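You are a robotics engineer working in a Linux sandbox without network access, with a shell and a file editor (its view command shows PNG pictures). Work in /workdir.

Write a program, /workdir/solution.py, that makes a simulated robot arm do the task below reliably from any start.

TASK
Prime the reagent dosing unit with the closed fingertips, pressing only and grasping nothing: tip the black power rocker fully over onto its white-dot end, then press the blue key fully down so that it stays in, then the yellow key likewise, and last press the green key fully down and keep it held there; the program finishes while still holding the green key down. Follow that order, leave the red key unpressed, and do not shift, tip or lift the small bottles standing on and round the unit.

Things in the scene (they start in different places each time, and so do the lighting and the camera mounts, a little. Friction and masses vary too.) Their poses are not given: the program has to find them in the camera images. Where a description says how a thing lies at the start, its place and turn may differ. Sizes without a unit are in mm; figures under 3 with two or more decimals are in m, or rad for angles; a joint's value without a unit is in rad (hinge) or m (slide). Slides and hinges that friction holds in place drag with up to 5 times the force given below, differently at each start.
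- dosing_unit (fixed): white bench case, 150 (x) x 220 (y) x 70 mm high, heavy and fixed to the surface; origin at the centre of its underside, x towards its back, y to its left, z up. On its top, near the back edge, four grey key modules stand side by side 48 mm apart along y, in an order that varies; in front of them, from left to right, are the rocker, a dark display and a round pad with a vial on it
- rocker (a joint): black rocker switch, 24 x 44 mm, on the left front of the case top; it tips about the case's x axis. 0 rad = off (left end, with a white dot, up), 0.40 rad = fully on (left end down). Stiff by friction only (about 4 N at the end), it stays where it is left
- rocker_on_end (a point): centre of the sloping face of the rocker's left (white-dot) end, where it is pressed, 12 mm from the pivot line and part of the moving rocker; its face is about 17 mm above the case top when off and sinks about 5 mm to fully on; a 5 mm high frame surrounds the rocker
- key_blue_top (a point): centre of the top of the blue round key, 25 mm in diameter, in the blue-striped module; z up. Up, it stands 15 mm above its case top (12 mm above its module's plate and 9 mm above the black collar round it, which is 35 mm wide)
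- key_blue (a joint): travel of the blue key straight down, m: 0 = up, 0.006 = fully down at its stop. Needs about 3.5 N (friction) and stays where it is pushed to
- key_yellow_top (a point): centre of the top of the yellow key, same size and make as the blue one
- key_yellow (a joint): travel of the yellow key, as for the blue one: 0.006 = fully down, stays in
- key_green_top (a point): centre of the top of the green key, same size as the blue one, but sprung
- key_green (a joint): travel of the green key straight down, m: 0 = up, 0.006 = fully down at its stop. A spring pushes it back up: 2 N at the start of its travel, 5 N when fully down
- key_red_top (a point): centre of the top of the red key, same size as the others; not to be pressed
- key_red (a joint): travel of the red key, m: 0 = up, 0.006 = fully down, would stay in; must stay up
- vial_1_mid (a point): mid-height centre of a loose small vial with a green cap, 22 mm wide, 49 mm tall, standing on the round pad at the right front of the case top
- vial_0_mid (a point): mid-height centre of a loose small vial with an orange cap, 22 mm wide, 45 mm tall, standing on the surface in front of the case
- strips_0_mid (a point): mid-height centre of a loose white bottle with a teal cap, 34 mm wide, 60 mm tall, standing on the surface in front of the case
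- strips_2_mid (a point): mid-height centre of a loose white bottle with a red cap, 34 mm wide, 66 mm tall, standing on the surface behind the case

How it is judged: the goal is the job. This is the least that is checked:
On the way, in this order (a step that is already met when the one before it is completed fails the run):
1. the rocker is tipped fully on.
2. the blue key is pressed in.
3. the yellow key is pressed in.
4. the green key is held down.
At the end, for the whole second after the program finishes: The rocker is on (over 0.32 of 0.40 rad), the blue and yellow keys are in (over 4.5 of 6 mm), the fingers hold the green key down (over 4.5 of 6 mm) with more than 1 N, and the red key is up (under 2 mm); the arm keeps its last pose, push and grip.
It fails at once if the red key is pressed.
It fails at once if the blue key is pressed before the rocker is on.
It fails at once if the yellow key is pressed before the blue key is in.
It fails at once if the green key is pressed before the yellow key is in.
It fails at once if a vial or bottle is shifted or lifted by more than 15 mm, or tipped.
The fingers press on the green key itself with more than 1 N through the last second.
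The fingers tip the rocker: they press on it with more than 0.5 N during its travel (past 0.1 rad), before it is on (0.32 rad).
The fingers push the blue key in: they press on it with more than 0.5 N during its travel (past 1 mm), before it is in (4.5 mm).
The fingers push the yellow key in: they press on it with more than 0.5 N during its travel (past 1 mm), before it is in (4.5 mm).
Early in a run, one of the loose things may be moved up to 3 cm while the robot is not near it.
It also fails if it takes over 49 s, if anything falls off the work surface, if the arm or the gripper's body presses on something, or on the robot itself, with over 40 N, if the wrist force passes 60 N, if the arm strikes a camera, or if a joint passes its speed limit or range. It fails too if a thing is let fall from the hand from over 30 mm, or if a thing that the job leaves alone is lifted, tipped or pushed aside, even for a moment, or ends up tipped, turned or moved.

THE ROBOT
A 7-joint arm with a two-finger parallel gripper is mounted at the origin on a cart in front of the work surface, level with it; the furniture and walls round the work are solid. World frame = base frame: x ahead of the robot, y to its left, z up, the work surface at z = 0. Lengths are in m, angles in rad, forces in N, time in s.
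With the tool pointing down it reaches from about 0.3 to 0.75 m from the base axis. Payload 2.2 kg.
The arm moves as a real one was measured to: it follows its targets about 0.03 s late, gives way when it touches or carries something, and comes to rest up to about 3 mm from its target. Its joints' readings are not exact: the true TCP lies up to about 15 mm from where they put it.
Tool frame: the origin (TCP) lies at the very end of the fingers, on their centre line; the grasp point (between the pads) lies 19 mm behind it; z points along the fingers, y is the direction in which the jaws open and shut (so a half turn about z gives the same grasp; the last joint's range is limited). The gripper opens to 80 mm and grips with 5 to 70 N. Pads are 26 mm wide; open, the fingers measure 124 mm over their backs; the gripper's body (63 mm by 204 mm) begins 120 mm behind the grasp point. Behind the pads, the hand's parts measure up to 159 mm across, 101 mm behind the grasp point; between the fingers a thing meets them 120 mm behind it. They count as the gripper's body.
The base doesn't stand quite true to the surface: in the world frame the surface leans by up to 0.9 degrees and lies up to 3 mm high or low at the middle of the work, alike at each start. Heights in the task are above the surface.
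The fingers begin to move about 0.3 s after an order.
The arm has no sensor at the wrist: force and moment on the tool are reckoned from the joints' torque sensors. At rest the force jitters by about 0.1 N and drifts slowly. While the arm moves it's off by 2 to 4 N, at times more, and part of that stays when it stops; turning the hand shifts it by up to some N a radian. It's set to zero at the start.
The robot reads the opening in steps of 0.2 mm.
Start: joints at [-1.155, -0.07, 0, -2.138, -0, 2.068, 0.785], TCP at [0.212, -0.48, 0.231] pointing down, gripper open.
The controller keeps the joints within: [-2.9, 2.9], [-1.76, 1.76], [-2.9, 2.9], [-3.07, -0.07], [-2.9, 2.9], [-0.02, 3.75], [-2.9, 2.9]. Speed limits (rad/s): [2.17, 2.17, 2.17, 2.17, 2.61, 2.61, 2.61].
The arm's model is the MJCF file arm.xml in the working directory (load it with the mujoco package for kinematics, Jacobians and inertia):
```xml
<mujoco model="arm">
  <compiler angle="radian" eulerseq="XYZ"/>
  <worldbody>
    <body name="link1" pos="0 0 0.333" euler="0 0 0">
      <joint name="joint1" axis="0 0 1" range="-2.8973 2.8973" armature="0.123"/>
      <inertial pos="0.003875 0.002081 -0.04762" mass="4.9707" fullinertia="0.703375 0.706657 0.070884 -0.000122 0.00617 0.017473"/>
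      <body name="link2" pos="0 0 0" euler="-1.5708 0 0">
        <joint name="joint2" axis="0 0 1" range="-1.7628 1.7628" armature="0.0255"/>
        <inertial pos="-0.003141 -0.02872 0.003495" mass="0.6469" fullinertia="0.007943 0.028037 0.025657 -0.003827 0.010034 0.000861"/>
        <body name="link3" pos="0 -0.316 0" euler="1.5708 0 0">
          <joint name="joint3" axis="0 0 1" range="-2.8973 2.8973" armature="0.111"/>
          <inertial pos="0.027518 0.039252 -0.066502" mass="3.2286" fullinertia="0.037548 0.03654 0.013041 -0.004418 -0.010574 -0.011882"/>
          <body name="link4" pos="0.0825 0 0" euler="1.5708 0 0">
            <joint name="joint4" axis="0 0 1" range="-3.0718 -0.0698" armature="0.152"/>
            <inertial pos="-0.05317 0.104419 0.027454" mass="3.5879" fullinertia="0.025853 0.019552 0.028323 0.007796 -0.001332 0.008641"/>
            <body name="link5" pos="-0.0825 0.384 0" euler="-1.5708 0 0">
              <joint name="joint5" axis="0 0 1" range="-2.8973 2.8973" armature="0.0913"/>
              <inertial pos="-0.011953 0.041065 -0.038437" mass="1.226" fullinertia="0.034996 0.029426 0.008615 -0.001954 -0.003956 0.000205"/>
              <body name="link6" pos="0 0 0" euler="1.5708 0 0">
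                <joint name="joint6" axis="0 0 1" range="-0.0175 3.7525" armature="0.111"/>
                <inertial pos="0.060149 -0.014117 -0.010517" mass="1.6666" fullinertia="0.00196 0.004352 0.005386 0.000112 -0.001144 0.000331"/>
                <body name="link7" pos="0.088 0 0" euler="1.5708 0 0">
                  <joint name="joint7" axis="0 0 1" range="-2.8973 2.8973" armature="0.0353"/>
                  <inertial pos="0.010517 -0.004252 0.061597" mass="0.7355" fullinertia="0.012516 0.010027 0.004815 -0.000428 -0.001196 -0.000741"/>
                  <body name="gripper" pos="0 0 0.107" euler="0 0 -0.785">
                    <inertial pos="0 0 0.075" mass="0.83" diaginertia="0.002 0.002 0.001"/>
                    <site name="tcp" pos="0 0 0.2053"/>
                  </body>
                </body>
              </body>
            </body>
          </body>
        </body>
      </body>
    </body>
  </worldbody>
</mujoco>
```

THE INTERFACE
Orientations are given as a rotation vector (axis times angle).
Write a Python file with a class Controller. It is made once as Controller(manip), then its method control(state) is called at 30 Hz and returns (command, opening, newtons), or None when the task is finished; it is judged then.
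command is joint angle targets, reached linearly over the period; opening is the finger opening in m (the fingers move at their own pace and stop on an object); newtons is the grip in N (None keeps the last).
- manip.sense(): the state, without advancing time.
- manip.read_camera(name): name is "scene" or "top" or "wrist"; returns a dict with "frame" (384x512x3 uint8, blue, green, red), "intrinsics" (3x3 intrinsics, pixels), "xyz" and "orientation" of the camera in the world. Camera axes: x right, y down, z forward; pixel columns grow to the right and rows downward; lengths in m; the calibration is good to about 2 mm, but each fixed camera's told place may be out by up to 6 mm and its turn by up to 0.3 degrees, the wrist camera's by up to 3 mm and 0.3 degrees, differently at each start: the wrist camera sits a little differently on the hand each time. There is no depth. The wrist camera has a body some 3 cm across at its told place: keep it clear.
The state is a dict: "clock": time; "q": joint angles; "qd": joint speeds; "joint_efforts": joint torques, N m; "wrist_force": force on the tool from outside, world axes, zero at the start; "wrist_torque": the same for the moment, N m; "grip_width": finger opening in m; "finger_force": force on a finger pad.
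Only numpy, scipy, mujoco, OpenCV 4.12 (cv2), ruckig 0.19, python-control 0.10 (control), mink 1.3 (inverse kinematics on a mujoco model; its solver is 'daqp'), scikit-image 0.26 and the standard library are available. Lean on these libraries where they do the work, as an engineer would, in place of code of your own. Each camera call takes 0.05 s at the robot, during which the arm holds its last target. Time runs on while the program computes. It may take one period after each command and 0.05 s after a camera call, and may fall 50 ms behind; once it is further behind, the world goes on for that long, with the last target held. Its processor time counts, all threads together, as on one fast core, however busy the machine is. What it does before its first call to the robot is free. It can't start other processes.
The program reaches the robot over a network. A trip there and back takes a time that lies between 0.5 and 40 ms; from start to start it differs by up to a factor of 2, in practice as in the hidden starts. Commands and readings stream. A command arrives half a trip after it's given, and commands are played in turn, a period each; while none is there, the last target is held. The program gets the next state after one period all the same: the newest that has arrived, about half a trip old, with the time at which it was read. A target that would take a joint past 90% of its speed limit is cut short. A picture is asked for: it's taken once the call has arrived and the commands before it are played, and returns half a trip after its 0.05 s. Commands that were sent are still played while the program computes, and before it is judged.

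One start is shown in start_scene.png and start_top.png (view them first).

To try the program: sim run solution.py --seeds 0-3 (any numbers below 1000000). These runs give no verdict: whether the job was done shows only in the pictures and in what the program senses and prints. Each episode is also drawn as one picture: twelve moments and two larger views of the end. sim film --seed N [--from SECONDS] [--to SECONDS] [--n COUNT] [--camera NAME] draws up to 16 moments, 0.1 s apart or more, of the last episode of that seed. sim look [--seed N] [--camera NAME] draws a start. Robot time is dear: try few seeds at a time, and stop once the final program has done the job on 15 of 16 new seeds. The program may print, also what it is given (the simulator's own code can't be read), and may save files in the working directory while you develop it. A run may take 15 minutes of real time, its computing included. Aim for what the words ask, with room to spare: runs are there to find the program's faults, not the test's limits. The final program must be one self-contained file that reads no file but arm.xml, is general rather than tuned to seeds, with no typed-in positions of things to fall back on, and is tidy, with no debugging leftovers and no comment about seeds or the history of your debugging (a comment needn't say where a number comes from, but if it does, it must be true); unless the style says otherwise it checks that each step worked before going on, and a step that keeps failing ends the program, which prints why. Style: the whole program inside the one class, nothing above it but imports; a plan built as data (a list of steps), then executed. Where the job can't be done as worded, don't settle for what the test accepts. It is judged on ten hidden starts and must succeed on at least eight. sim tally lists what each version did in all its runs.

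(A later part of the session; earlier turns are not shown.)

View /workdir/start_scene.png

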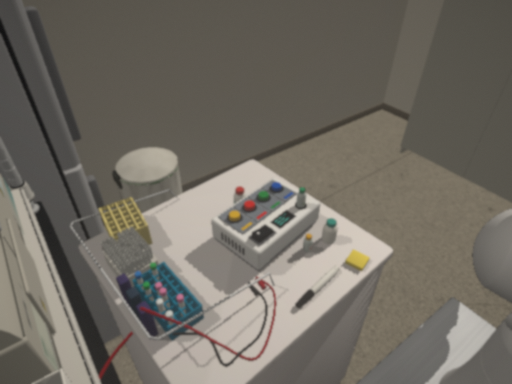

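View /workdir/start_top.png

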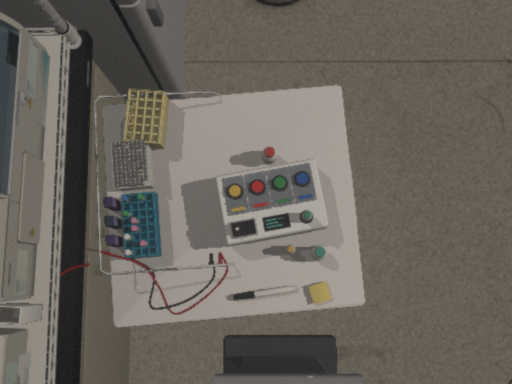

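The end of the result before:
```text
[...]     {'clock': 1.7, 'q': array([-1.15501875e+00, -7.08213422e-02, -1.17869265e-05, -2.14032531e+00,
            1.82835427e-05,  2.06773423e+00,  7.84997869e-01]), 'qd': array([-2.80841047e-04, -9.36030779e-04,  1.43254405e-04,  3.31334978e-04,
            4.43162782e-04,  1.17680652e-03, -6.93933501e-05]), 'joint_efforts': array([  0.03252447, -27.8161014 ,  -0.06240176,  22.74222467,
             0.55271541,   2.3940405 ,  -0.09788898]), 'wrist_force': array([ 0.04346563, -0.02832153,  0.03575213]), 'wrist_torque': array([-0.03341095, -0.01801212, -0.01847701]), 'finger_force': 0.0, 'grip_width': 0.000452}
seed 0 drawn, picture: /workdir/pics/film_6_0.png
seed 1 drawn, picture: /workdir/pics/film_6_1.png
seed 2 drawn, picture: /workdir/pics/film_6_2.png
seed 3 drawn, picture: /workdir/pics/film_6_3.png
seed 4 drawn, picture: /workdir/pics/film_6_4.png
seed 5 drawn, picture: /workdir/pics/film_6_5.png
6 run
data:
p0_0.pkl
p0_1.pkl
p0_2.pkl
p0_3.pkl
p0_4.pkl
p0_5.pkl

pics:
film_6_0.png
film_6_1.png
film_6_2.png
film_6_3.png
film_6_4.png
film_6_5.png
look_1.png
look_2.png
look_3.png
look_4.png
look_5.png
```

```bash
cd /workdir; cat > v.py <<'E'
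import cv2,numpy as np,pickle,mujoco
from scipy.spatial.transform import Rotation as Ro
D=[pickle.load(open(f'data/p0_{i}.pkl','rb')) for i in range(6)]
T=[cv2.resize(d['top']['frame'][70:326,130:386],None,fx=2,fy=2,interpolation=cv2.INTER_CUBIC) for d in D]
cv2.imwrite('m.png',np.vstack([np.hstack(T[:3]),np.hstack(T[3:])]))
T=[d['wrist']['frame'] for d in D]
cv2.imwrite('m2.png',np.vstack([np.hstack(T[:3]),np.hstack(T[3:])]))
m=mujoco.MjModel.from_xml_path('arm.xml');dd=mujoco.MjData(m)
for d in D:
    dd.qpos[:]=d['st']['q'];mujoco.mj_forward(m,dd)
    R=dd.site_xmat[0].reshape(3,3);p=dd.site_xpos[0]
    w=d['wrist'];Rc=Ro.from_rotvec(w['orientation']).as_matrix()
    print(p,R.T@(w['xyz']-p));
    x=Rc.T@(p-w['xyz']);print(x,w['intrinsics']@x/x[2])
print(R,R.T@Rc)
E
python v.py
```

View /workdir/m.png

View /workdir/m2.png

View /workdir/pics/film_6_0.png

```text
[ 0.21167883 -0.47943665  0.2303932 ] [ 0.0772675  -0.02421952 -0.1862214 ]
[0.02423023 0.02636294 0.19988285] [288.6559313  222.84576096   1.        ]
[ 0.21168842 -0.47940488  0.23038372] [ 0.07728084 -0.02418735 -0.18622287]
[0.02420711 0.02637844 0.19988624] [288.622705   222.86701879   1.        ]
[ 0.21169821 -0.47943531  0.23042187] [ 0.077276   -0.02419404 -0.18619198]
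[0.02420859 0.02637063 0.19985725] [288.62975523 222.86138406   1.        ]
[ 0.21168177 -0.4794399   0.23039442] [ 0.07726889 -0.02421379 -0.18622127]
[0.02422999 0.02635963 0.19988303] [288.65556398 222.84103817   1.        ]
[ 0.21170127 -0.47944237  0.23041145] [ 0.07726638 -0.02419661 -0.1862083 ]
[0.02420968 0.02635782 0.1998706 ] [288.6290022 222.8408081   1.       ]
[ 0.21167383 -0.47941769  0.23037836] [ 0.07727362 -0.02421636 -0.18621721]
[0.02422572 0.02637051 0.19988048] [288.64997339 222.85688871   1.        ]
[[ 4.03884451e-01 -9.14809746e-01 -6.92611532e-04]
 [-9.14808296e-01 -4.03885044e-01  1.62875603e-03]
 [-1.76973733e-03 -2.42224610e-05 -9.99998434e-01]] [[ 1.51471866e-04 -9.65825037e-01 -2.59194861e-01]
 [ 9.99999982e-01  1.75618633e-04 -7.00052822e-05]
 [ 1.13132301e-04 -2.59194846e-01  9.65825046e-01]]
```

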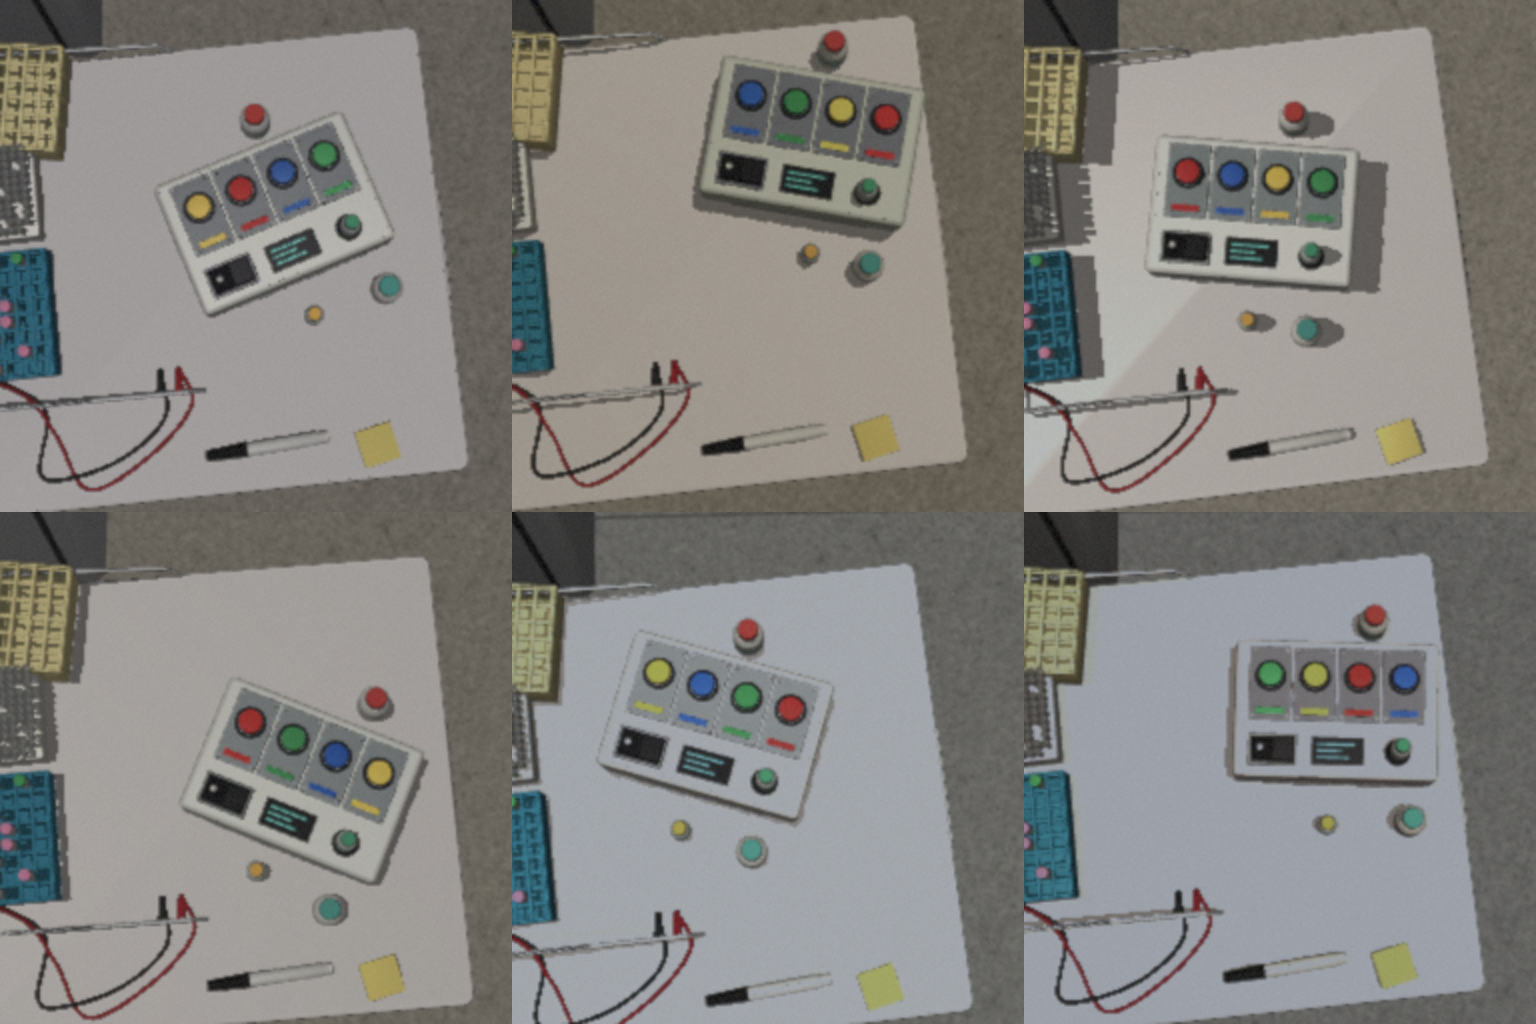

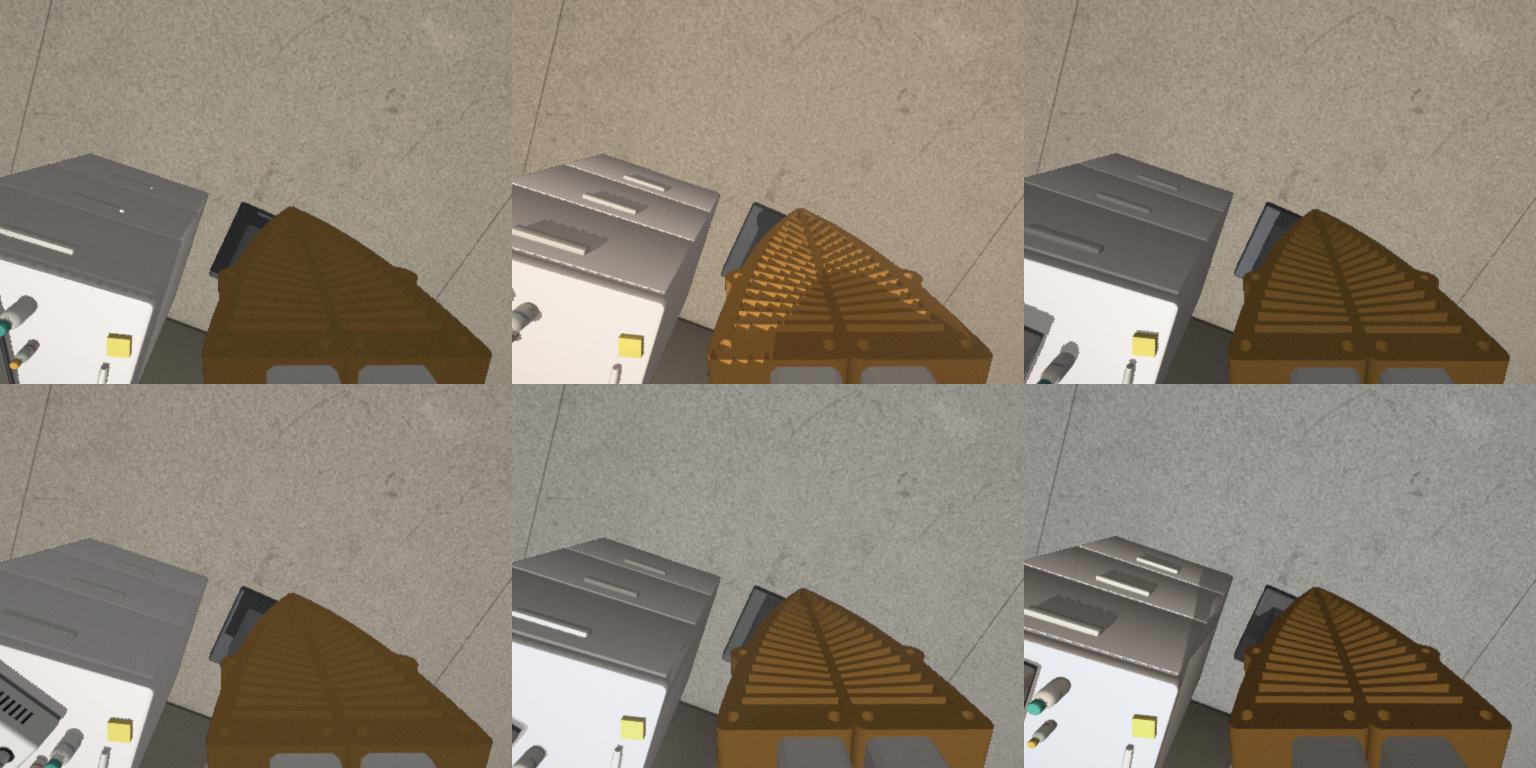

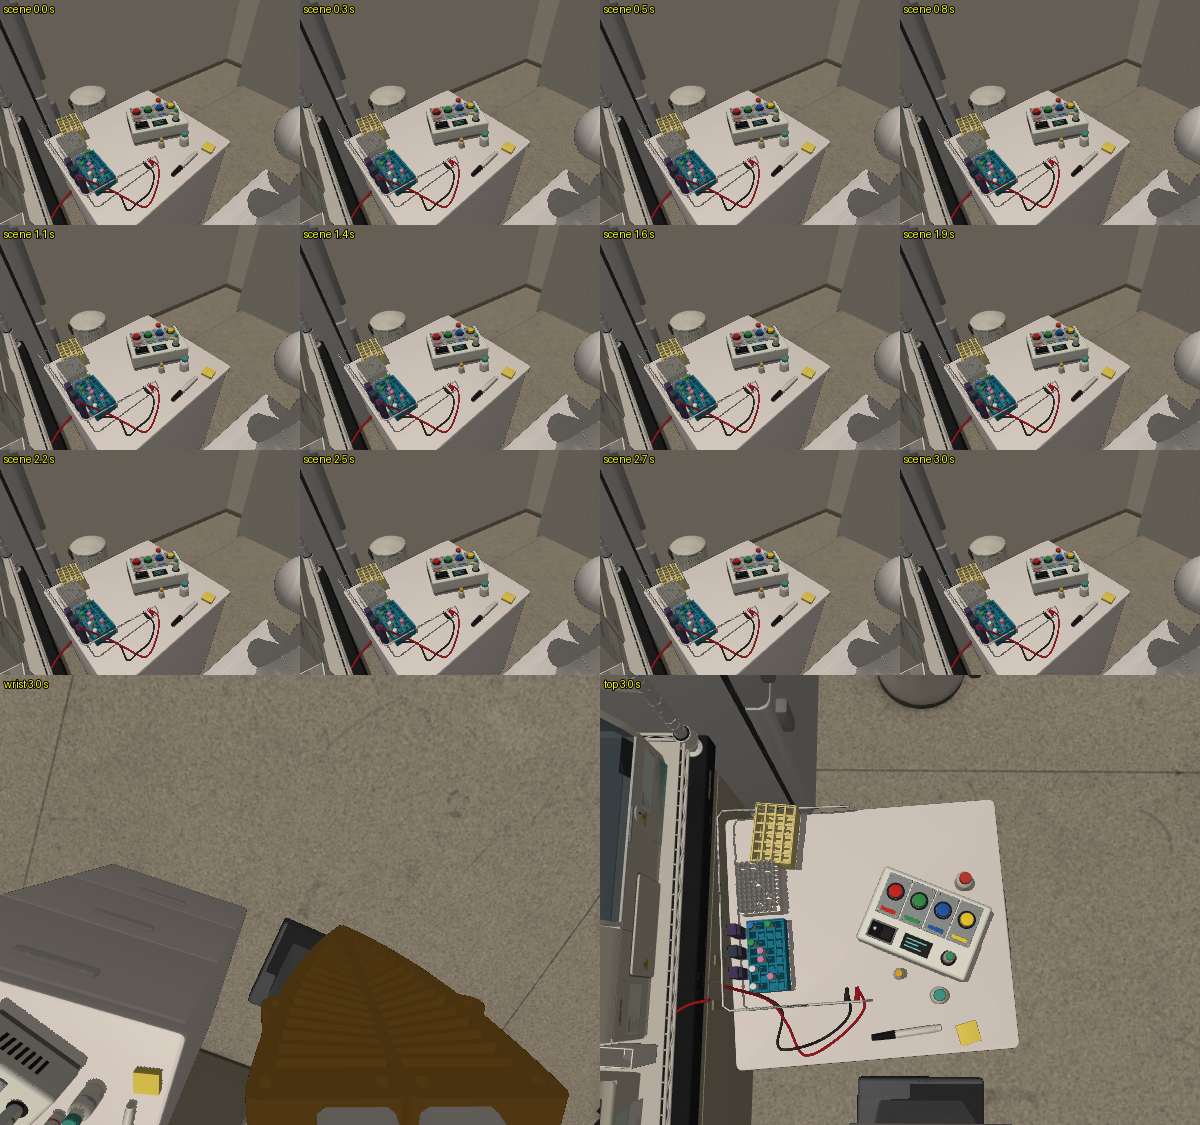

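```bash
cd /workdir; cat > probe1.py <<'E'
import itertools, pickle, os
import cv2, mink, mujoco, numpy as np, ruckig
from scipy.spatial.transform import Rotation
class Controller:
    DT=1/30
    HUES={'red':0,'yellow':26,'green':66,'blue':110}
    def __init__(s, manip):
        s.manip=manip
        s.model=mujoco.MjModel.from_xml_path('arm.xml'); s.data=mujoco.MjData(s.model)
        s.cfg=mink.Configuration(s.model)
        s.task=mink.FrameTask('tcp','site',1.0,0.5)
        s.post=mink.PostureTask(s.model,1e-3)
        s.g=s.run(); s.log=[]; s.pics=[]
    def control(s,st):
        s.st=st
        q=next(s.g,None)
        if q is None:
            pickle.dump((s.log,s.pics),open('data/p1_%d.pkl'%int(s.pics[0]['xyz'][0]*1e6),'wb')); return None
        s.log.append((st,s.goal.copy(),s.fk(st['q'])[0]))
        return q,0.0,40
    def fk(s,q):
        s.data.qpos[:]=q; mujoco.mj_kinematics(s.model,s.data)
        return s.data.site_xpos[0].copy(), s.data.site_xmat[0].reshape(3,3).copy()
    def ik(s,g):
        s.goal=np.array(g)
        R=mink.SO3.from_z_radians(g[3])@mink.SO3.from_x_radians(np.pi)
        s.task.set_target(mink.SE3.from_rotation_and_translation(R,s.goal[:3]))
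        for _ in range(2):
            s.cfg.integrate_inplace(mink.solve_ik(s.cfg,[s.task,s.post],s.DT,'daqp',1e-8),s.DT)
        return s.cfg.q
    def move(s,g):
        i=ruckig.InputParameter(4); i.current_position=list(s.goal); i.target_position=list(g)
        i.max_velocity=[.3,.3,.2,.9]; i.max_acceleration=[.7,.7,.7,2]; i.max_jerk=[4,4,4,10]
        i.synchronization=ruckig.Synchronization.Phase
        t=ruckig.Trajectory(4); ruckig.Ruckig(4).calculate(i,t)
        for k in np.arange(s.DT,t.duration+s.DT,s.DT): yield s.ik(t.at_time(min(k,t.duration))[0])
    def wait(s,n):
        for _ in range(n): yield s.ik(s.goal)
    def snap(s,n):
        p=s.manip.read_camera(n); p['q']=s.manip.sense()['q']; s.pics.append(p); return p
    def back(s,p,uv,z):
        r=np.c_[uv,np.ones(len(uv))]@np.linalg.inv(p['intrinsics']).T@Rotation.from_rotvec(p['orientation']).as_matrix().T
        return p['xyz']+r*((z-p['xyz'][2])/r[:,2:])
    def keys(s,p):
        hsv=cv2.cvtColor(p['frame'],cv2.COLOR_BGR2HSV).astype(int); C={}
        for n,h in s.HUES.items():
            m=(abs((hsv[...,0]-h+90)%180-90)<14)&(hsv[...,1]>100)&(hsv[...,2]>50); C[n]=[]
            for c in cv2.findContours(m.astype(np.uint8),cv2.RETR_EXTERNAL,cv2.CHAIN_APPROX_NONE)[0]:
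                if len(c)<12: continue
                w=s.back(p,c[:,0],.085); (x,y),(a,b),_=cv2.fitEllipse((w[:,:2]*1e3).astype(np.float32))
                if a>16 and b<33: C[n].append(np.array([x,y])/1e3)
        best=(9,)
        for c in itertools.product(*C.values()):
            c=np.array(c); m=c.mean(0); d=np.linalg.svd(c-m)[2][0]; d*=np.sign(d[1]); t=np.argsort(np.argsort((c-m)@d))
            e=abs(m+np.outer((t-1.5)*.048,d)-c).max()
            if e<best[0]: best=(e,m,d,c)
        print(best); return best
    def run(s):
        s.cfg.update(s.st['q']); s.post.set_target(s.st['q'])
        p,R=s.fk(s.st['q']); s.goal=np.r_[p,np.arctan2(R[1,0],R[0,0])]
        e,m,d,c=s.keys(s.snap('top')); s.snap('scene')
        x=np.array([d[1],-d[0]]); yaw=np.arctan2(x[1],x[0])
        yield from s.move([*(m-.08*x),.22,yaw]); yield from s.wait(10); s.snap('wrist')
        yield from s.move([*(m-.08*x),.16,yaw]); yield from s.wait(10); s.snap('wrist')
        yield from s.move([*(m-.10*x+.08*d),.14,yaw]); yield from s.wait(10); s.snap('wrist'); s.snap('scene')
        yield from s.move([*(c[3]-.02*x),.15,yaw]); yield from s.wait(10); s.snap('wrist'); s.snap('scene')
E
sim run probe1.py --seeds 0-2; ls data
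```

```text
seed 0: ran (8.32 s)
  peaks (forces smoothed over 0.04 s; joint_speed as a share of its limit): {'wrist_N': 1.7, 'joint_speed': 0.25}
  printed:
    (np.float64(0.00027045436797870984), array([0.56682733, 0.00599278]), array([0.37012894, 0.92898039]), array([[ 0.59348193,  0.07278276],
           [ 0.54020062, -0.06095772],
           [ 0.57577881,  0.02855876],
           [ 0.55784796, -0.01641269]]))
seed 1: ran (8.07 s)
  peaks (forces smoothed over 0.04 s; joint_speed as a share of its limit): {'wrist_N': 1.93, 'joint_speed': 0.37}
  printed:
    (np.float64(0.00024320946221943404), array([ 0.66794394, -0.00524065]), array([0.19053165, 0.98168105]), array([[ 0.65425995, -0.07606081],
           [ 0.66325592, -0.02855779],
           [ 0.67264093,  0.01823838],
           [ 0.68161896,  0.06541762]]))
seed 2: ran (8.37 s)
  peaks (forces smoothed over 0.04 s; joint_speed as a share of its limit): {'wrist_N': 1.75, 'joint_speed': 0.28}
  printed:
    (np.float64(0.00019184617905243506), array([0.6140979 , 0.07984781]), array([0.10265297, 0.99471723]), array([[0.62161902, 0.15140382],
           [0.61144238, 0.05597893],
           [0.60687622, 0.00827455],
           [0.61645398, 0.10373395]]))
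seed 0 drawn, picture: /workdir/pics/film_9_0.png
seed 1 drawn, picture: /workdir/pics/film_9_1.png
seed 2 drawn, picture: /workdir/pics/film_9_2.png
3 run
p0_0.pkl
p0_1.pkl
p0_2.pkl
p0_3.pkl
p0_4.pkl
p0_5.pkl
p1_366881.pkl
p1_380745.pkl
p1_380948.pkl
```

```bash
cd /workdir; cat > v.py <<'E'
import cv2,numpy as np,pickle,glob
rows=[]
for f in sorted(glob.glob('data/p1_*')):
    log,P=pickle.load(open(f,'rb'))
    rows.append(np.hstack([P[i]['frame'] for i in (3,4,6)]))
    print([(np.round((l[2]-l[1][:3])*1e3,1),l[0]['wrist_force'].round(1)) for l in log[-1:]])
cv2.imwrite('m.png',np.vstack(rows))
cv2.imwrite('m2.png',np.hstack([cv2.resize(P[4]['frame'][40:260,180:400],None,fx=4,fy=4,interpolation=cv2.INTER_CUBIC),cv2.resize(P[5]['frame'][40:260,150:370],None,fx=4,fy=4,interpolation=cv2.INTER_CUBIC)]))
E
python v.py
```

View /workdir/m.png

View /workdir/m2.png

```text
[(array([ 0.2,  0.5, -0.8]), array([-0.4,  0.6, -0.2]))]
[(array([ 0.3,  0.8, -0.8]), array([ 0.2,  4.2, -0.4]))]
[(array([ 0. ,  0.1, -0.5]), array([-4.9,  0.2, -0.2]))]
```

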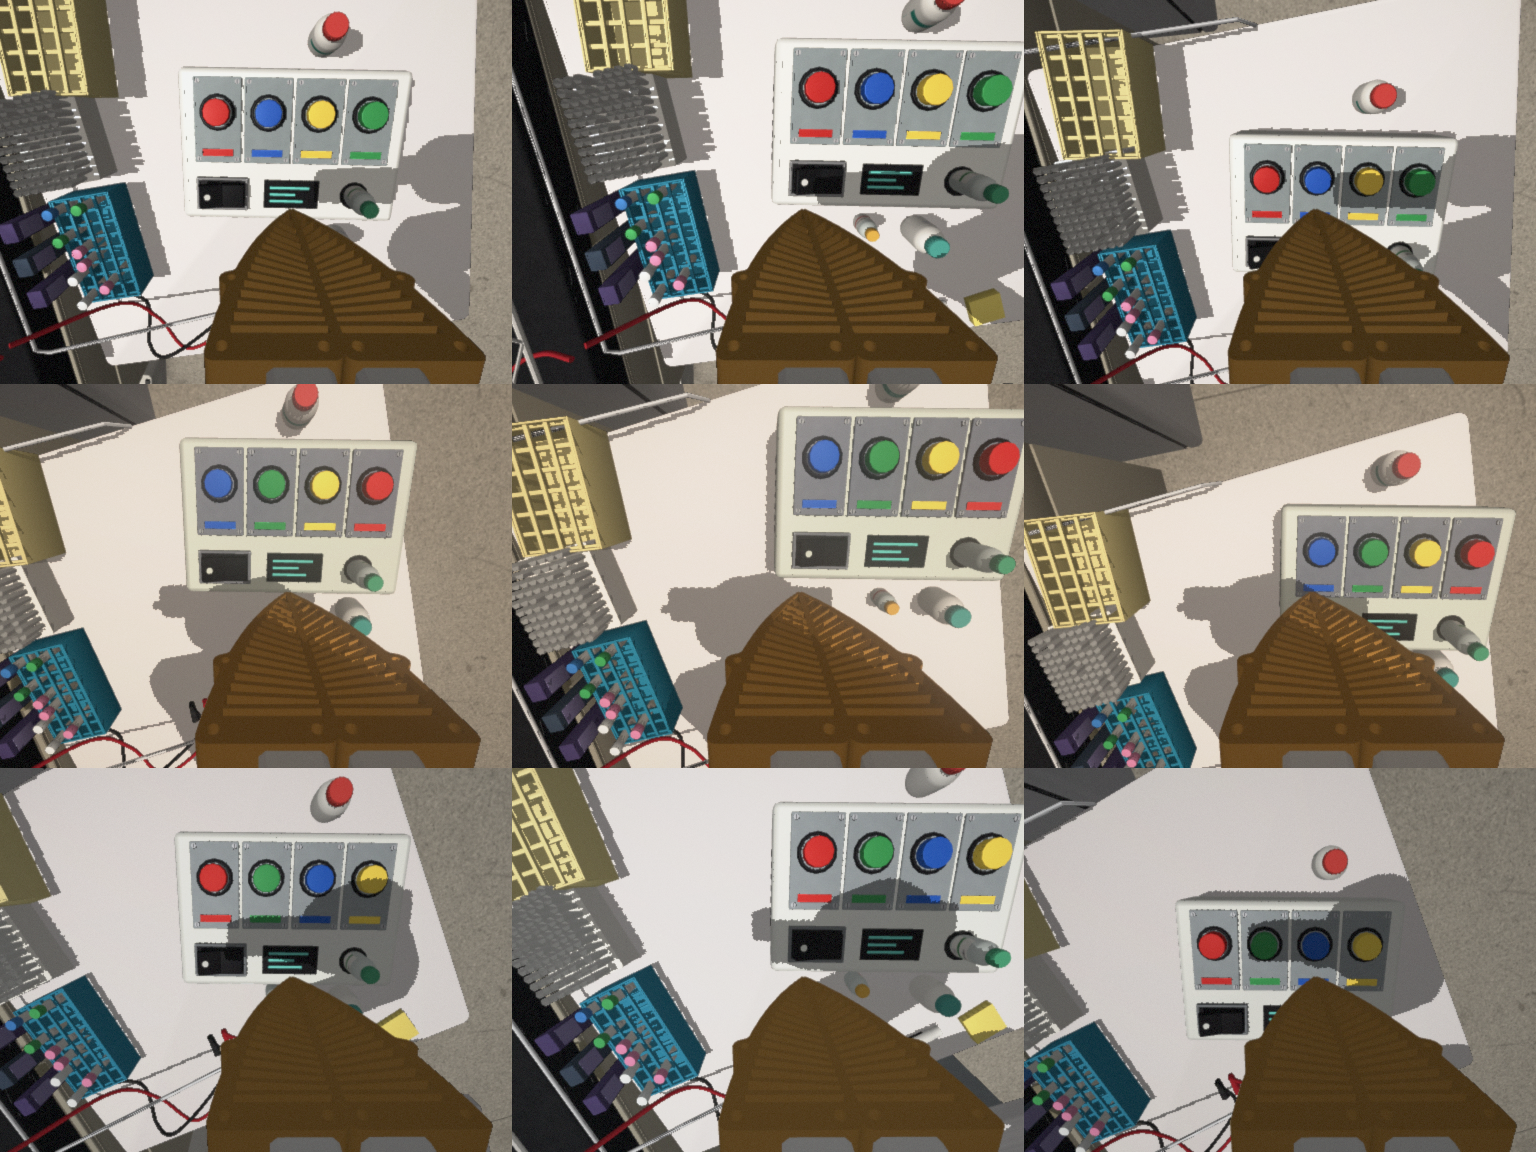

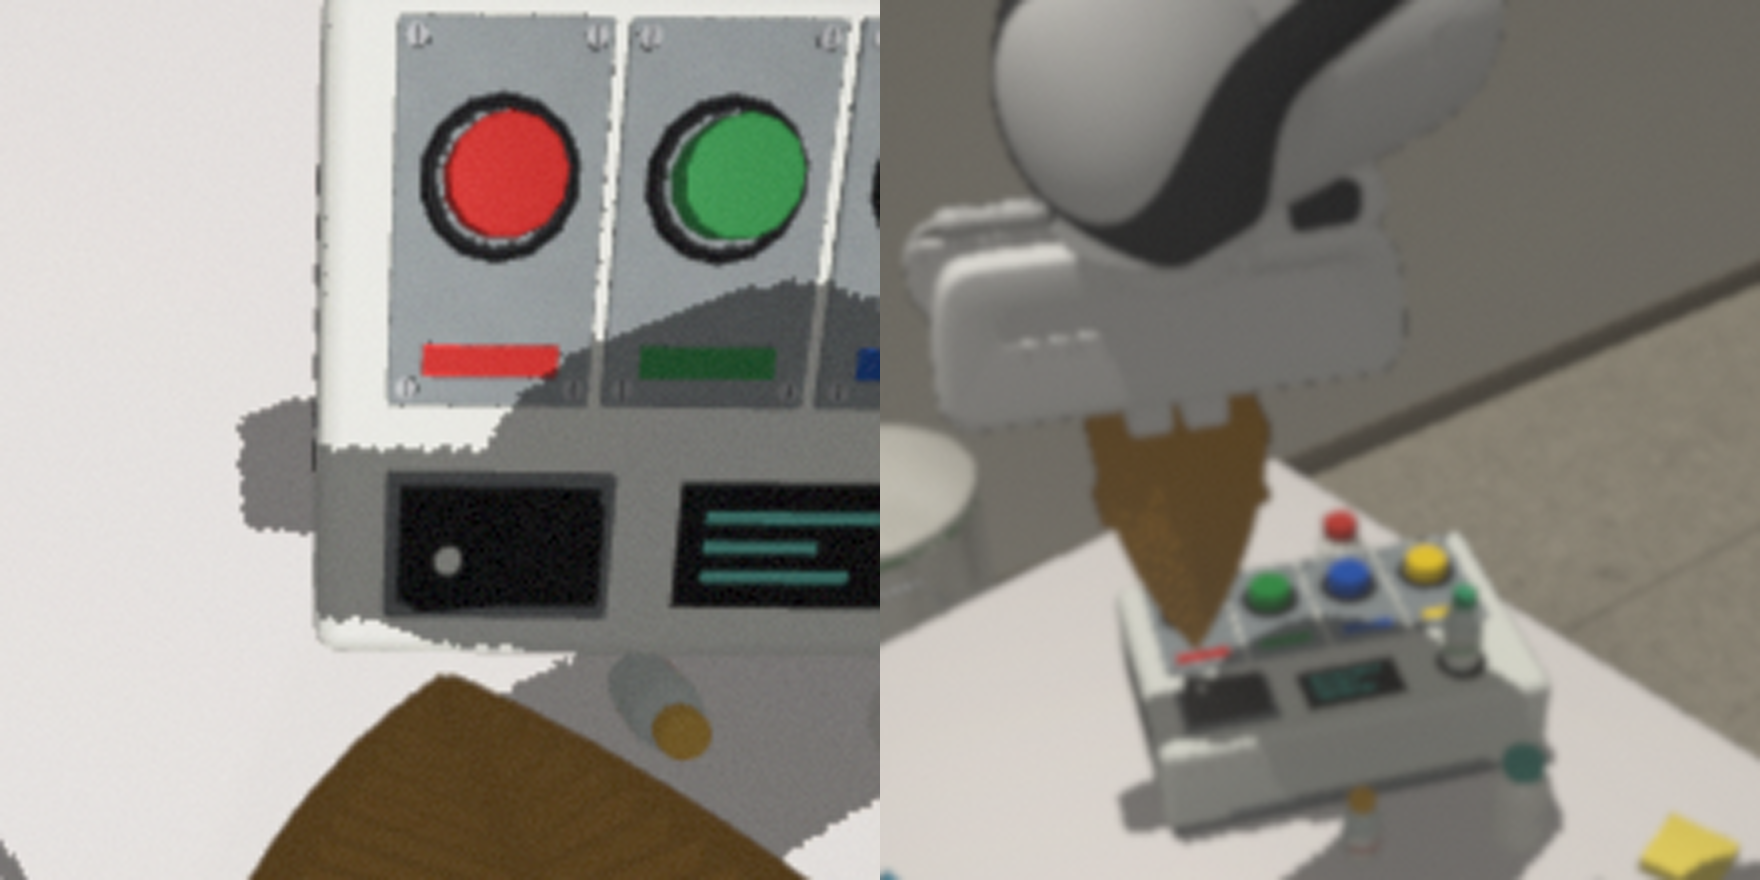

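```bash
cd /workdir; cat > an.py <<'E'
import cv2,numpy as np,pickle,glob,itertools
from probe1 import *
from scipy.optimize import least_squares
np.set_printoptions(precision=1,suppress=True,linewidth=150)
s=Controller(None)
def blobs(p):
    hsv=cv2.cvtColor(p['frame'],cv2.COLOR_BGR2HSV).astype(int); C={}
    for n,h in s.HUES.items():
        m=(abs((hsv[...,0]-h+90)%180-90)<14)&(hsv[...,1]>90)&(hsv[...,2]>35); C[n]=[]
        for c in cv2.findContours(m.astype(np.uint8),cv2.RETR_EXTERNAL,cv2.CHAIN_APPROX_NONE)[0]:
            if len(c)<12: continue
            w=s.back(p,c[:,0],.0805); (x,y),(a,b),_=cv2.fitEllipse((w[:,:2]*1e3).astype(np.float32))
            if a>18 and b<36: C[n].append(np.array([x,y,a,b,*hsv[tuple(c[:,0].mean(0).astype(int)[::-1])]]))
    best=(9e9,)
    for c in itertools.product(*C.values()):
        f=np.array(c);c=f[:,:2]; m=c.mean(0); d=np.linalg.svd(c-m)[2][0]; d*=np.sign(d[1]); t=np.argsort(np.argsort((c-m)@d))-1.5
        sp=t@((c-m)@d)/5
        e=abs(m+np.outer(t*sp,d)-c).max()+abs(sp-48)*.1
        if e<best[0]: best=(e,m,d,f,sp)
    return best
ims=[]
for f in sorted(glob.glob('data/p1_*')):
    log,P=pickle.load(open(f,'rb'))
    for i in (0,2,3,4,6):
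        p=P[i];e,m,d,c,sp=blobs(p)
        k=48/sp if i else 1; o=p['xyz']*1e3; M=o+k*(np.r_[m,80.5]-o)
        print(i,'e%.2f sp%.2f'%(e,sp),M,'yaw %.2f'%np.degrees(np.arctan2(-d[0],d[1])),c[:,2:].ravel() if i in(0,3) else '')
        if i in (3,4):
            # rectified at rocker face height
            z=M[2]-80.5+87; x=np.array([d[1],-d[0]])
            u,v=np.meshgrid(np.arange(120,-0,-.25),np.arange(25,-115,-.25))
            W=np.dstack([M[0]+v*x[0]+u*d[0],M[1]+v*x[1]+u*d[1],z+0*u])
            X=(W-o)@Rotation.from_rotvec(p['orientation']).as_matrix()@p['intrinsics'].T
            im=cv2.remap(p['frame'],(X[...,0]/X[...,2]).astype('f'),(X[...,1]/X[...,2]).astype('f'),cv2.INTER_CUBIC)
            im=(255*(im/255)**.6).astype('uint8')
            im[20::40,:]=im[20::40,:]//2+[0,60,0];im[:,::40]=im[:,::40]//2+[0,60,0];ims.append(im)
cv2.imwrite('m.png',np.vstack([np.hstack(ims[::2]),np.hstack(ims[1::2])]))
E
python an.py
```

View /workdir/m.png

```text
0 e0.19 sp48.17 [614.9  79.7  80.5] yaw -5.93 [ 25.4  26.    1.  172.  145.   25.2  25.9  23.  149.  176.   22.9  24.9  66.  127.  114.   25.2  26.1 110.  161.  138. ]
2 e0.24 sp48.07 [606.6  68.6  80.9] yaw -6.86 
3 e0.27 sp47.89 [606.3  69.1  79.9] yaw -6.87 [ 24.1  25.3   1.  178.  221.   24.4  26.3  25.  161.  237.   24.2  27.3  66.  144.  154.   24.   24.3 110.  177.  195. ]
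4 e0.17 sp47.47 [606.2  68.7  77.7] yaw -6.88 
6 e0.12 sp47.57 [606.1  69.2  78.2] yaw -6.79 
0 e0.25 sp48.08 [668.9  -5.4  80.5] yaw -10.89 [ 26.1  26.4   1.  178.  146.   25.4  26.7  26.  141.  164.   23.3  24.9  65.  126.  109.   24.4  26.1 109.  163.  122. ]
2 e0.26 sp48.03 [670.4 -20.1  80.7] yaw -11.76 
3 e0.21 sp47.94 [670.2 -19.8  80.2] yaw -11.67 [ 24.5  27.8   2.  172.  216.   24.3  26.3  27.  146.  233.   23.2  23.4  64.  115.  155.   23.8  24.  110.  147.  180. ]
4 e0.69 sp47.41 [670.4 -21.   77.4] yaw -11.85 
6 e0.50 sp47.57 [669.8 -20.8  78.2] yaw -11.48 
0 e0.18 sp48.21 [567.4   5.6  80.5] yaw -21.83 [ 25.3  25.9   0.  171.  149.   24.5  25.8  24.  144.  175.   23.   23.5  66.  123.  112.   25.2  25.7 109.  171.  131. ]
2 e0.24 sp48.16 [560.3  -2.   81.6] yaw -22.21 
3 e0.29 sp48.13 [560.   -1.8  81.2] yaw -22.14 [ 24.7  25.9   1.  184.  202.   24.9  27.7  24.  165.  219.   23.5  23.8  66.  136.  148.   24.5  26.1 110.  185.  170. ]
4 e0.14 sp47.51 [560.   -2.7  78. ] yaw -22.27 
6 e0.06 sp47.87 [559.7  -1.8  79.8] yaw -22.14
```

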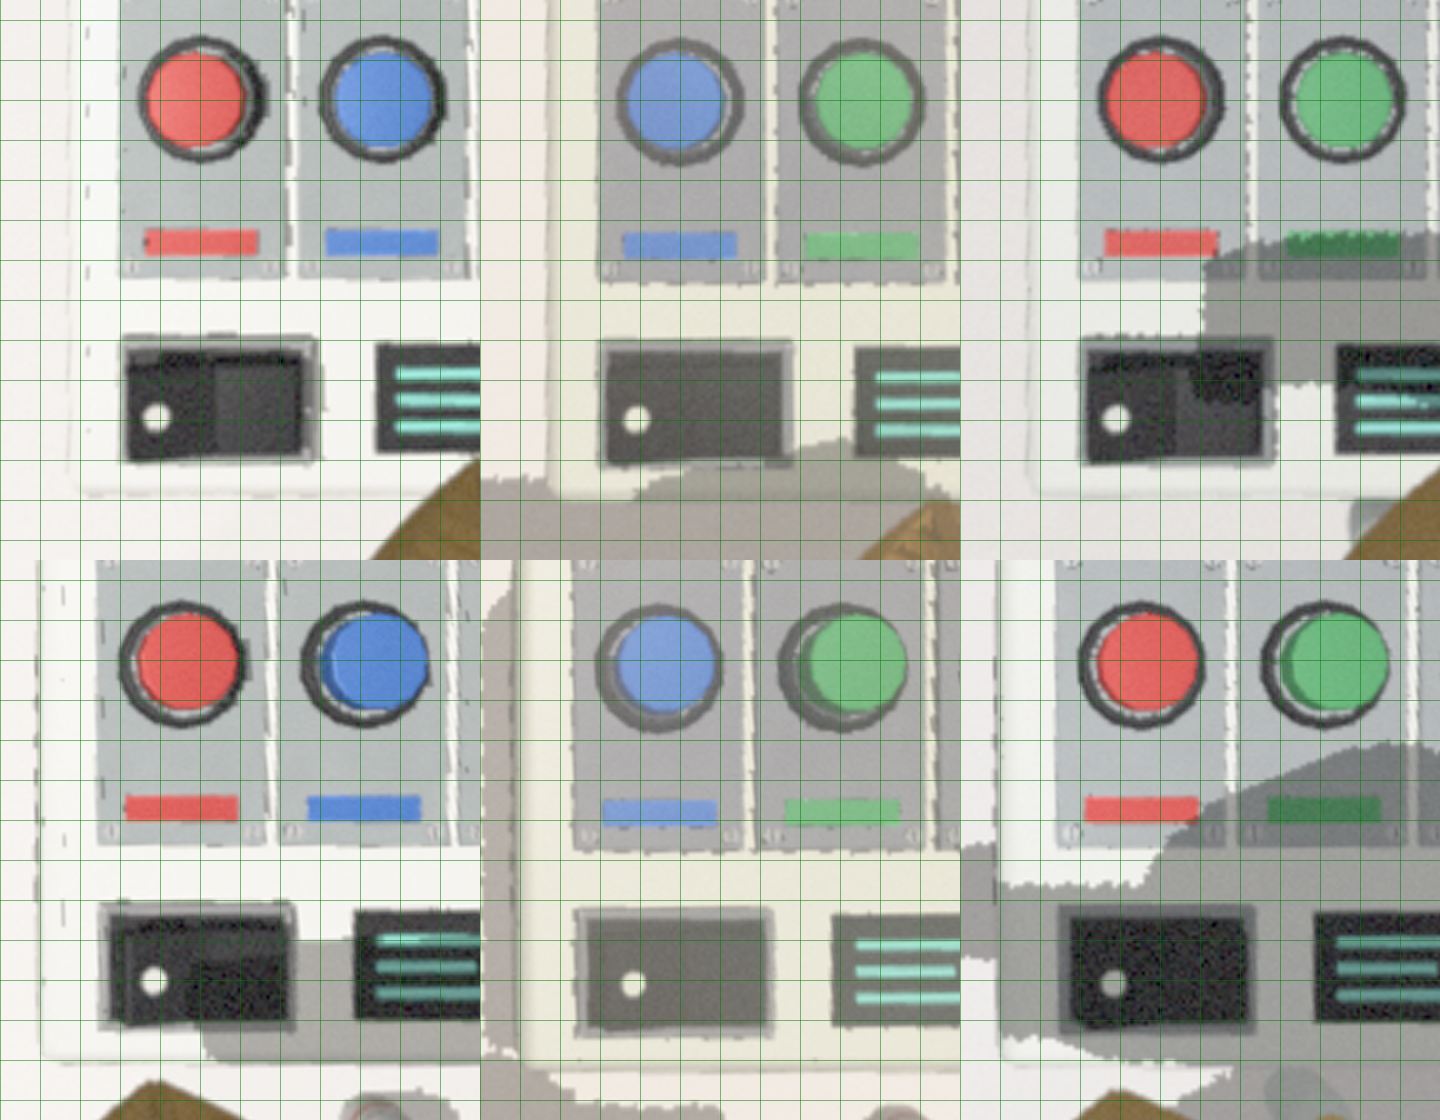

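```bash
cd /workdir; cat > an2.py <<'E'
import cv2,numpy as np,pickle,glob
from probe1 import *
s=Controller(None)
for f in sorted(glob.glob('data/p0_*')):
    d=pickle.load(open(f,'rb'));p=d['wrist'];t,R=s.fk(d['st']['q'])
    hsv=cv2.cvtColor(p['frame'],cv2.COLOR_BGR2HSV)
    m=cv2.inRange(hsv,(8,125,25),(26,255,255))
    n,l,st,_=cv2.connectedComponentsWithStats(m);k=1+st[1:,4].argmax()
    v,u=np.nonzero(l==k);sel=v<=v.min()+1;uv=np.array([[u[sel].mean(),v.min()]])
    print(uv,(s.back(p,uv,t[2])-t)@R*1e3,hsv[215,291],hsv[190,300],np.percentile(hsv[l==k],[2,50,98],axis=0).ravel())
E
python an2.py
cat > solution.py <<'E'
import itertools

import cv2
import mink
import mujoco
import numpy as np
import ruckig
from scipy.spatial.transform import Rotation


class Controller:
    """Primes the dosing unit with the closed fingertips."""

    class StepFailed(Exception):
        """A step did not do its work; the message says why."""

    DT = 1 / 30
    GRIP_FORCE = 40.0
    ATTEMPTS = 3

    KEY_HUES = {"red": 0, "yellow": 26, "green": 66, "blue": 110}
    KEY_PITCH = 0.048
    KEY_TOP = 0.085
    KEY_MIDDLE = 0.0805
    DOT_HEIGHT = 0.088
    TIP_CORNER = np.array([0.011, 0.0, 0.0])

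    TRAVEL_HEIGHT = 0.16
    HOVER = 0.012

    def __init__(self, manip):
        self.manip = manip
        self.model = mujoco.MjModel.from_xml_path("arm.xml")
        self.data = mujoco.MjData(self.model)
        self.configuration = mink.Configuration(self.model)
        self.tool_task = mink.FrameTask("tcp", "site", position_cost=1.0, orientation_cost=0.5)
        self.posture_task = mink.PostureTask(self.model, cost=1e-3)
        self.camera_shift = np.zeros(3)
        self.plan = [
            ("close the fingers", self.close_fingers, ()),
            ("sight the fingertip", self.sight_fingertip, ()),
            ("find the unit", self.find_unit, ()),
            ("survey the unit", self.survey_unit, ()),
            ("tip the rocker on", self.press, ("rocker",)),
            ("press the blue key in", self.press, ("blue",)),
            ("press the yellow key in", self.press, ("yellow",)),
            ("hold the green key down", self.press, ("green",)),
        ]
        self.execution = self.execute()

    def control(self, state):
        self.state = state
        joints = next(self.execution, None)
        return None if joints is None else (joints, 0.0, self.GRIP_FORCE)

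    def execute(self):
        self.configuration.update(self.state["q"])
        self.posture_task.set_target(self.state["q"])
        position, rotation = self.tool_pose()
        self.goal = np.append(position, np.arctan2(rotation[1, 0], rotation[0, 0]))
        for name, step, arguments in self.plan:
            for attempt in range(1, self.ATTEMPTS + 1):
                try:
                    yield from step(*arguments)
                    break
                except self.StepFailed as failure:
                    print(f"{name}, attempt {attempt}: {failure}")
            else:
                print(f"Stopped: could not {name}.")
                return

    def close_fingers(self):
        for _ in range(60):
            yield from self.wait(self.DT)
            if self.state["grip_width"] < 0.001:
                return
        raise self.StepFailed("the fingers are still apart")

    def sight_fingertip(self):
        yield from self.wait(0.1)
        view = self.look("wrist")
        mask = cv2.inRange(view["hsv"], (8, 125, 25), (26, 255, 255))
        count, labels, stats, _ = cv2.connectedComponentsWithStats(mask)
        if count < 2:
            raise self.StepFailed("the fingers are not in the picture")
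        rows, columns = np.nonzero(labels == 1 + stats[1:, cv2.CC_STAT_AREA].argmax())
        apex = [[columns[rows <= rows.min() + 1].mean(), rows.min()]]
        position, rotation = self.tool_pose()
        corner = position + rotation @ self.TIP_CORNER
        shift = rotation.T @ (corner - self.on_plane(view, apex, corner[2])[0])
        if np.linalg.norm(shift) > 0.008:
            raise self.StepFailed("the fingertip is not where it should be")
        self.camera_shift = shift

    def find_unit(self):
        yield from self.wait(0.1)
        self.centre, self.left, _, _ = self.find_keys(self.look("top"))

    def survey_unit(self):
        back = np.cross(self.left, [0, 0, 1])
        spot = self.centre - 0.09 * back + 0.01 * self.left
        yield from self.move([spot[0], spot[1], self.TRAVEL_HEIGHT, np.arctan2(back[1], back[0])])
        yield from self.wait(0.3)
        view = self.look("wrist")
        centre, left, pitch, slots = self.find_keys(view)
        centre = view["xyz"] + (centre - view["xyz"]) * self.KEY_PITCH / pitch
        lift = centre[2] - self.KEY_MIDDLE
        self.targets = {colour: centre + slot * self.KEY_PITCH * left + [0, 0, self.KEY_TOP - self.KEY_MIDDLE]
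                        for colour, slot in slots.items()}
        self.targets["rocker"] = self.find_dot(view, centre, left, self.DOT_HEIGHT + lift)
        self.centre, self.left = centre, left
        self.yaw = np.arctan2(-left[0], left[1])

    def press(self, name):
        target = self.targets[name]
        yield from self.move([*target[:2], 0.14, self.yaw])
        yield from self.move([*target[:2], target[2] + self.HOVER, self.yaw])
        yield from self.wait(0.2)
        self.mark = name
        zero = self.state["wrist_force"][2]
        while self.state["wrist_force"][2] - zero < 27 and self.goal[2] > target[2] - 0.03:
            yield self.command(self.goal - [0, 0, 0.012 * self.DT, 0])
        yield from self.wait(0.4)
        self.look("wrist"); self.look("scene")
        if name == "green":
            return
        while self.goal[2] < target[2] + 0.004:
            yield self.command(self.goal + [0, 0, 0.015 * self.DT, 0])
        self.mark = None
        yield from self.move([*target[:2], 0.14, self.yaw])

    def tool_pose(self):
        self.data.qpos[:] = self.state["q"]
        mujoco.mj_kinematics(self.model, self.data)
        site = self.data.site("tcp")
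        return site.xpos.copy(), site.xmat.reshape(3, 3).copy()

    def command(self, goal):
        self.goal = np.array(goal)
        rotation = mink.SO3.from_z_radians(goal[3]) @ mink.SO3.from_x_radians(np.pi)
        self.tool_task.set_target(mink.SE3.from_rotation_and_translation(rotation, self.goal[:3]))
        for _ in range(2):
            velocity = mink.solve_ik(self.configuration, [self.tool_task, self.posture_task],
                                     self.DT, "daqp", damping=1e-8)
            self.configuration.integrate_inplace(velocity, self.DT)
        return self.configuration.q

    def move(self, goal):
        request = ruckig.InputParameter(4)
        request.current_position = list(self.goal)
        request.target_position = list(goal)
        request.max_velocity = [0.3, 0.3, 0.15, 0.9]
        request.max_acceleration = [0.7, 0.7, 0.6, 2.0]
        request.max_jerk = [4.0, 4.0, 4.0, 10.0]
        request.synchronization = ruckig.Synchronization.Phase
        trajectory = ruckig.Trajectory(4)
        ruckig.Ruckig(4).calculate(request, trajectory)
        for time in np.arange(self.DT, trajectory.duration + self.DT, self.DT):
            yield self.command(trajectory.at_time(min(time, trajectory.duration))[0])

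    def wait(self, seconds):
        for _ in range(round(seconds / self.DT)):
            yield self.command(self.goal)

    def look(self, camera):
        view = dict(self.manip.read_camera(camera))
        view["hsv"] = cv2.cvtColor(view["frame"], cv2.COLOR_BGR2HSV)
        view["rotation"] = Rotation.from_rotvec(view["orientation"]).as_matrix()
        if camera == "wrist":
            view["xyz"] = view["xyz"] + self.tool_pose()[1] @ self.camera_shift
        return view

    @staticmethod
    def on_plane(view, pixels, height):
        rays = np.c_[pixels, np.ones(len(pixels))] @ (view["rotation"] @ np.linalg.inv(view["intrinsics"])).T
        return view["xyz"] + rays * (height - view["xyz"][2]) / rays[:, 2:]

    def find_discs(self, view, mask, height, smallest, largest):
        centres = []
        for outline in cv2.findContours(mask.astype(np.uint8), cv2.RETR_LIST, cv2.CHAIN_APPROX_NONE)[0]:
            if not 8 <= len(outline) <= 200:
                continue
            points = self.on_plane(view, outline[:, 0], height)[:, :2]
            points = (1000 * points).astype(np.float32)
            centre, (short, long), _ = cv2.fitEllipse(points)
            if (1000 * smallest < short and long < min(1000 * largest, 1.4 * short)
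                    and cv2.contourArea(points) > 0.85 * np.pi / 4 * short * long):
                centres.append(np.append(np.array(centre) / 1000, height))
        return centres

    def find_keys(self, view):
        hue, saturation, value = cv2.split(view["hsv"])
        candidates = []
        for colour, key_hue in self.KEY_HUES.items():
            tinted = (np.abs((hue.astype(np.int16) - key_hue + 90) % 180 - 90) < 14) & (value > 30)
            discs = []
            for least in (90, 60, 120):
                for disc in self.find_discs(view, tinted & (saturation > least), self.KEY_MIDDLE, 0.018, 0.034):
                    if all(np.linalg.norm(disc - other) > 0.01 for other in discs):
                        discs.append(disc)
            if not discs:
                raise self.StepFailed(f"no {colour} key in sight")
            candidates.append(discs)
        best, least_error = None, 0.003
        for keys in map(np.array, itertools.product(*candidates)):
            centre = keys.mean(axis=0)
            slots = keys[:, 1].argsort().argsort() - 1.5
            stride = slots @ (keys - centre) / (slots @ slots)
            pitch = np.linalg.norm(stride)
            error = np.abs(centre + np.outer(slots, stride) - keys).max()
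            if error < least_error and abs(pitch / self.KEY_PITCH - 1) < 0.1:
                best, least_error = (centre, stride / pitch, pitch, dict(zip(self.KEY_HUES, slots))), error
        if best is None:
            raise self.StepFailed("no row of four keys in sight")
        return best

    def find_dot(self, view, centre, left, height):
        grey = cv2.cvtColor(view["frame"], cv2.COLOR_BGR2GRAY)
        spots = cv2.morphologyEx(grey, cv2.MORPH_TOPHAT, np.ones((13, 13), np.uint8))
        back = np.cross(left, [0, 0, 1])
        for contrast in (60, 35, 90):
            for dot in self.find_discs(view, spots > contrast, height, 0.004, 0.009):
                if -0.10 < (dot - centre) @ back < -0.06 and 0.06 < (dot - centre) @ left < 0.10:
                    return dot
        raise self.StepFailed("no white dot in sight")
E
cat > devtail.py <<'E'

import pickle
Base=Controller
class Controller(Base):
    def __init__(s,m):
        super().__init__(m); s.log=[]; s.pics=[]; s.mark=None
    def look(s,c):
        v=super().look(c); s.pics.append({**{k:x for k,x in v.items() if k!='hsv'},'cam':c,'t':s.state['clock'],'mark':s.mark}); return v
    def control(s,st):
        r=super().control(st)
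        s.log.append((st['clock'],s.mark,s.goal.copy(),s.tool_pose()[0],np.array(st['wrist_force']),st['grip_width']))
        if r is None:
            tag=int([p for p in s.pics if p['cam']=='top'][0]['xyz'][0]*1e6)
            print('tag',tag,'shift',(s.camera_shift*1e3).round(1),'t',st['clock'])
            T=getattr(s,'targets',None)
            if T: print('dot',((T['rocker']-s.centre)@np.c_[np.cross(s.left,[0,0,1]),s.left]*1e3).round(1),'centre',s.centre.round(3),'yaw',round(np.degrees(s.yaw)))
            pickle.dump((s.log,s.pics,T),open('data/r_%d.pkl'%tag,'wb'))
        return r
E
cat solution.py devtail.py > dev.py; sim run dev.py --seeds 0-2; python -c "import matplotlib"
```

```text
[[291. 207.]] [[11.86398768  1.25669766 -0.02051829]] [ 18 171  79] [ 21  37 144] [ 16. 149.  75.  18. 166.  82.  19. 185.  90.]
[[288. 209.]] [[10.40270985 -0.76448513 -0.0184406 ]] [ 16 145 111] [ 17  56 156] [ 15. 145.  85.  16. 167. 109.  18. 182. 190.]
[[291.29411765 210.        ]] [[ 9.65660098  1.55608356 -0.01627188]] [ 18 171  67] [ 16  39 155] [ 16. 152.  67.  18. 169.  78.  19. 192. 104.]
[[291.66666667 209.        ]] [[10.38338159  1.77324333 -0.01771235]] [ 16 165  85] [ 16  33 147] [ 16. 150.  83.  18. 163.  90.  19. 179.  98.]
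[[290.27272727 205.        ]] [[13.33056877  0.72077024 -0.02241352]] [ 15 138  85] [ 19  15 138] [ 16. 139.  74.  17. 165.  94.  18. 182. 123.]
[[292.1 204. ]] [[14.07727791  1.95033082 -0.02496037]] [ 16 167  78] [ 26  13 141] [ 15. 152.  59.  17. 172.  82.  19. 200. 117.]
seed 0: ran (34.83 s)
  peaks (forces smoothed over 0.04 s; joint_speed as a share of its limit): {'wrist_N': 29.35, 'joint_speed': 0.29}
  printed:
    tag 380948 shift [ 0.6 -1.8 -0. ] t 33.375
    dot [-79.7  81. ] centre [ 0.561 -0.     0.081] yaw -22
seed 1: ran (35.77 s)
  peaks (forces smoothed over 0.04 s; joint_speed as a share of its limit): {'wrist_N': 28.83, 'joint_speed': 0.38}
  printed:
    tag 380745 shift [ 0.6  0.8 -0. ] t 34.3083
    dot [-79.8  80.7] centre [ 0.671 -0.021  0.08 ] yaw -12
seed 2: ran (35.43 s)
  peaks (forces smoothed over 0.04 s; joint_speed as a share of its limit): {'wrist_N': 30.14, 'joint_speed': 0.31}
  printed:
    tag 366881 shift [ 1.4 -1.6 -0. ] t 33.9417
    dot [-79.4  80.9] centre [0.608 0.071 0.08 ] yaw -7
seed 0 drawn, picture: /workdir/pics/film_12_0.png
seed 1 drawn, picture: /workdir/pics/film_12_1.png
seed 2 drawn, picture: /workdir/pics/film_12_2.png
3 run
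```

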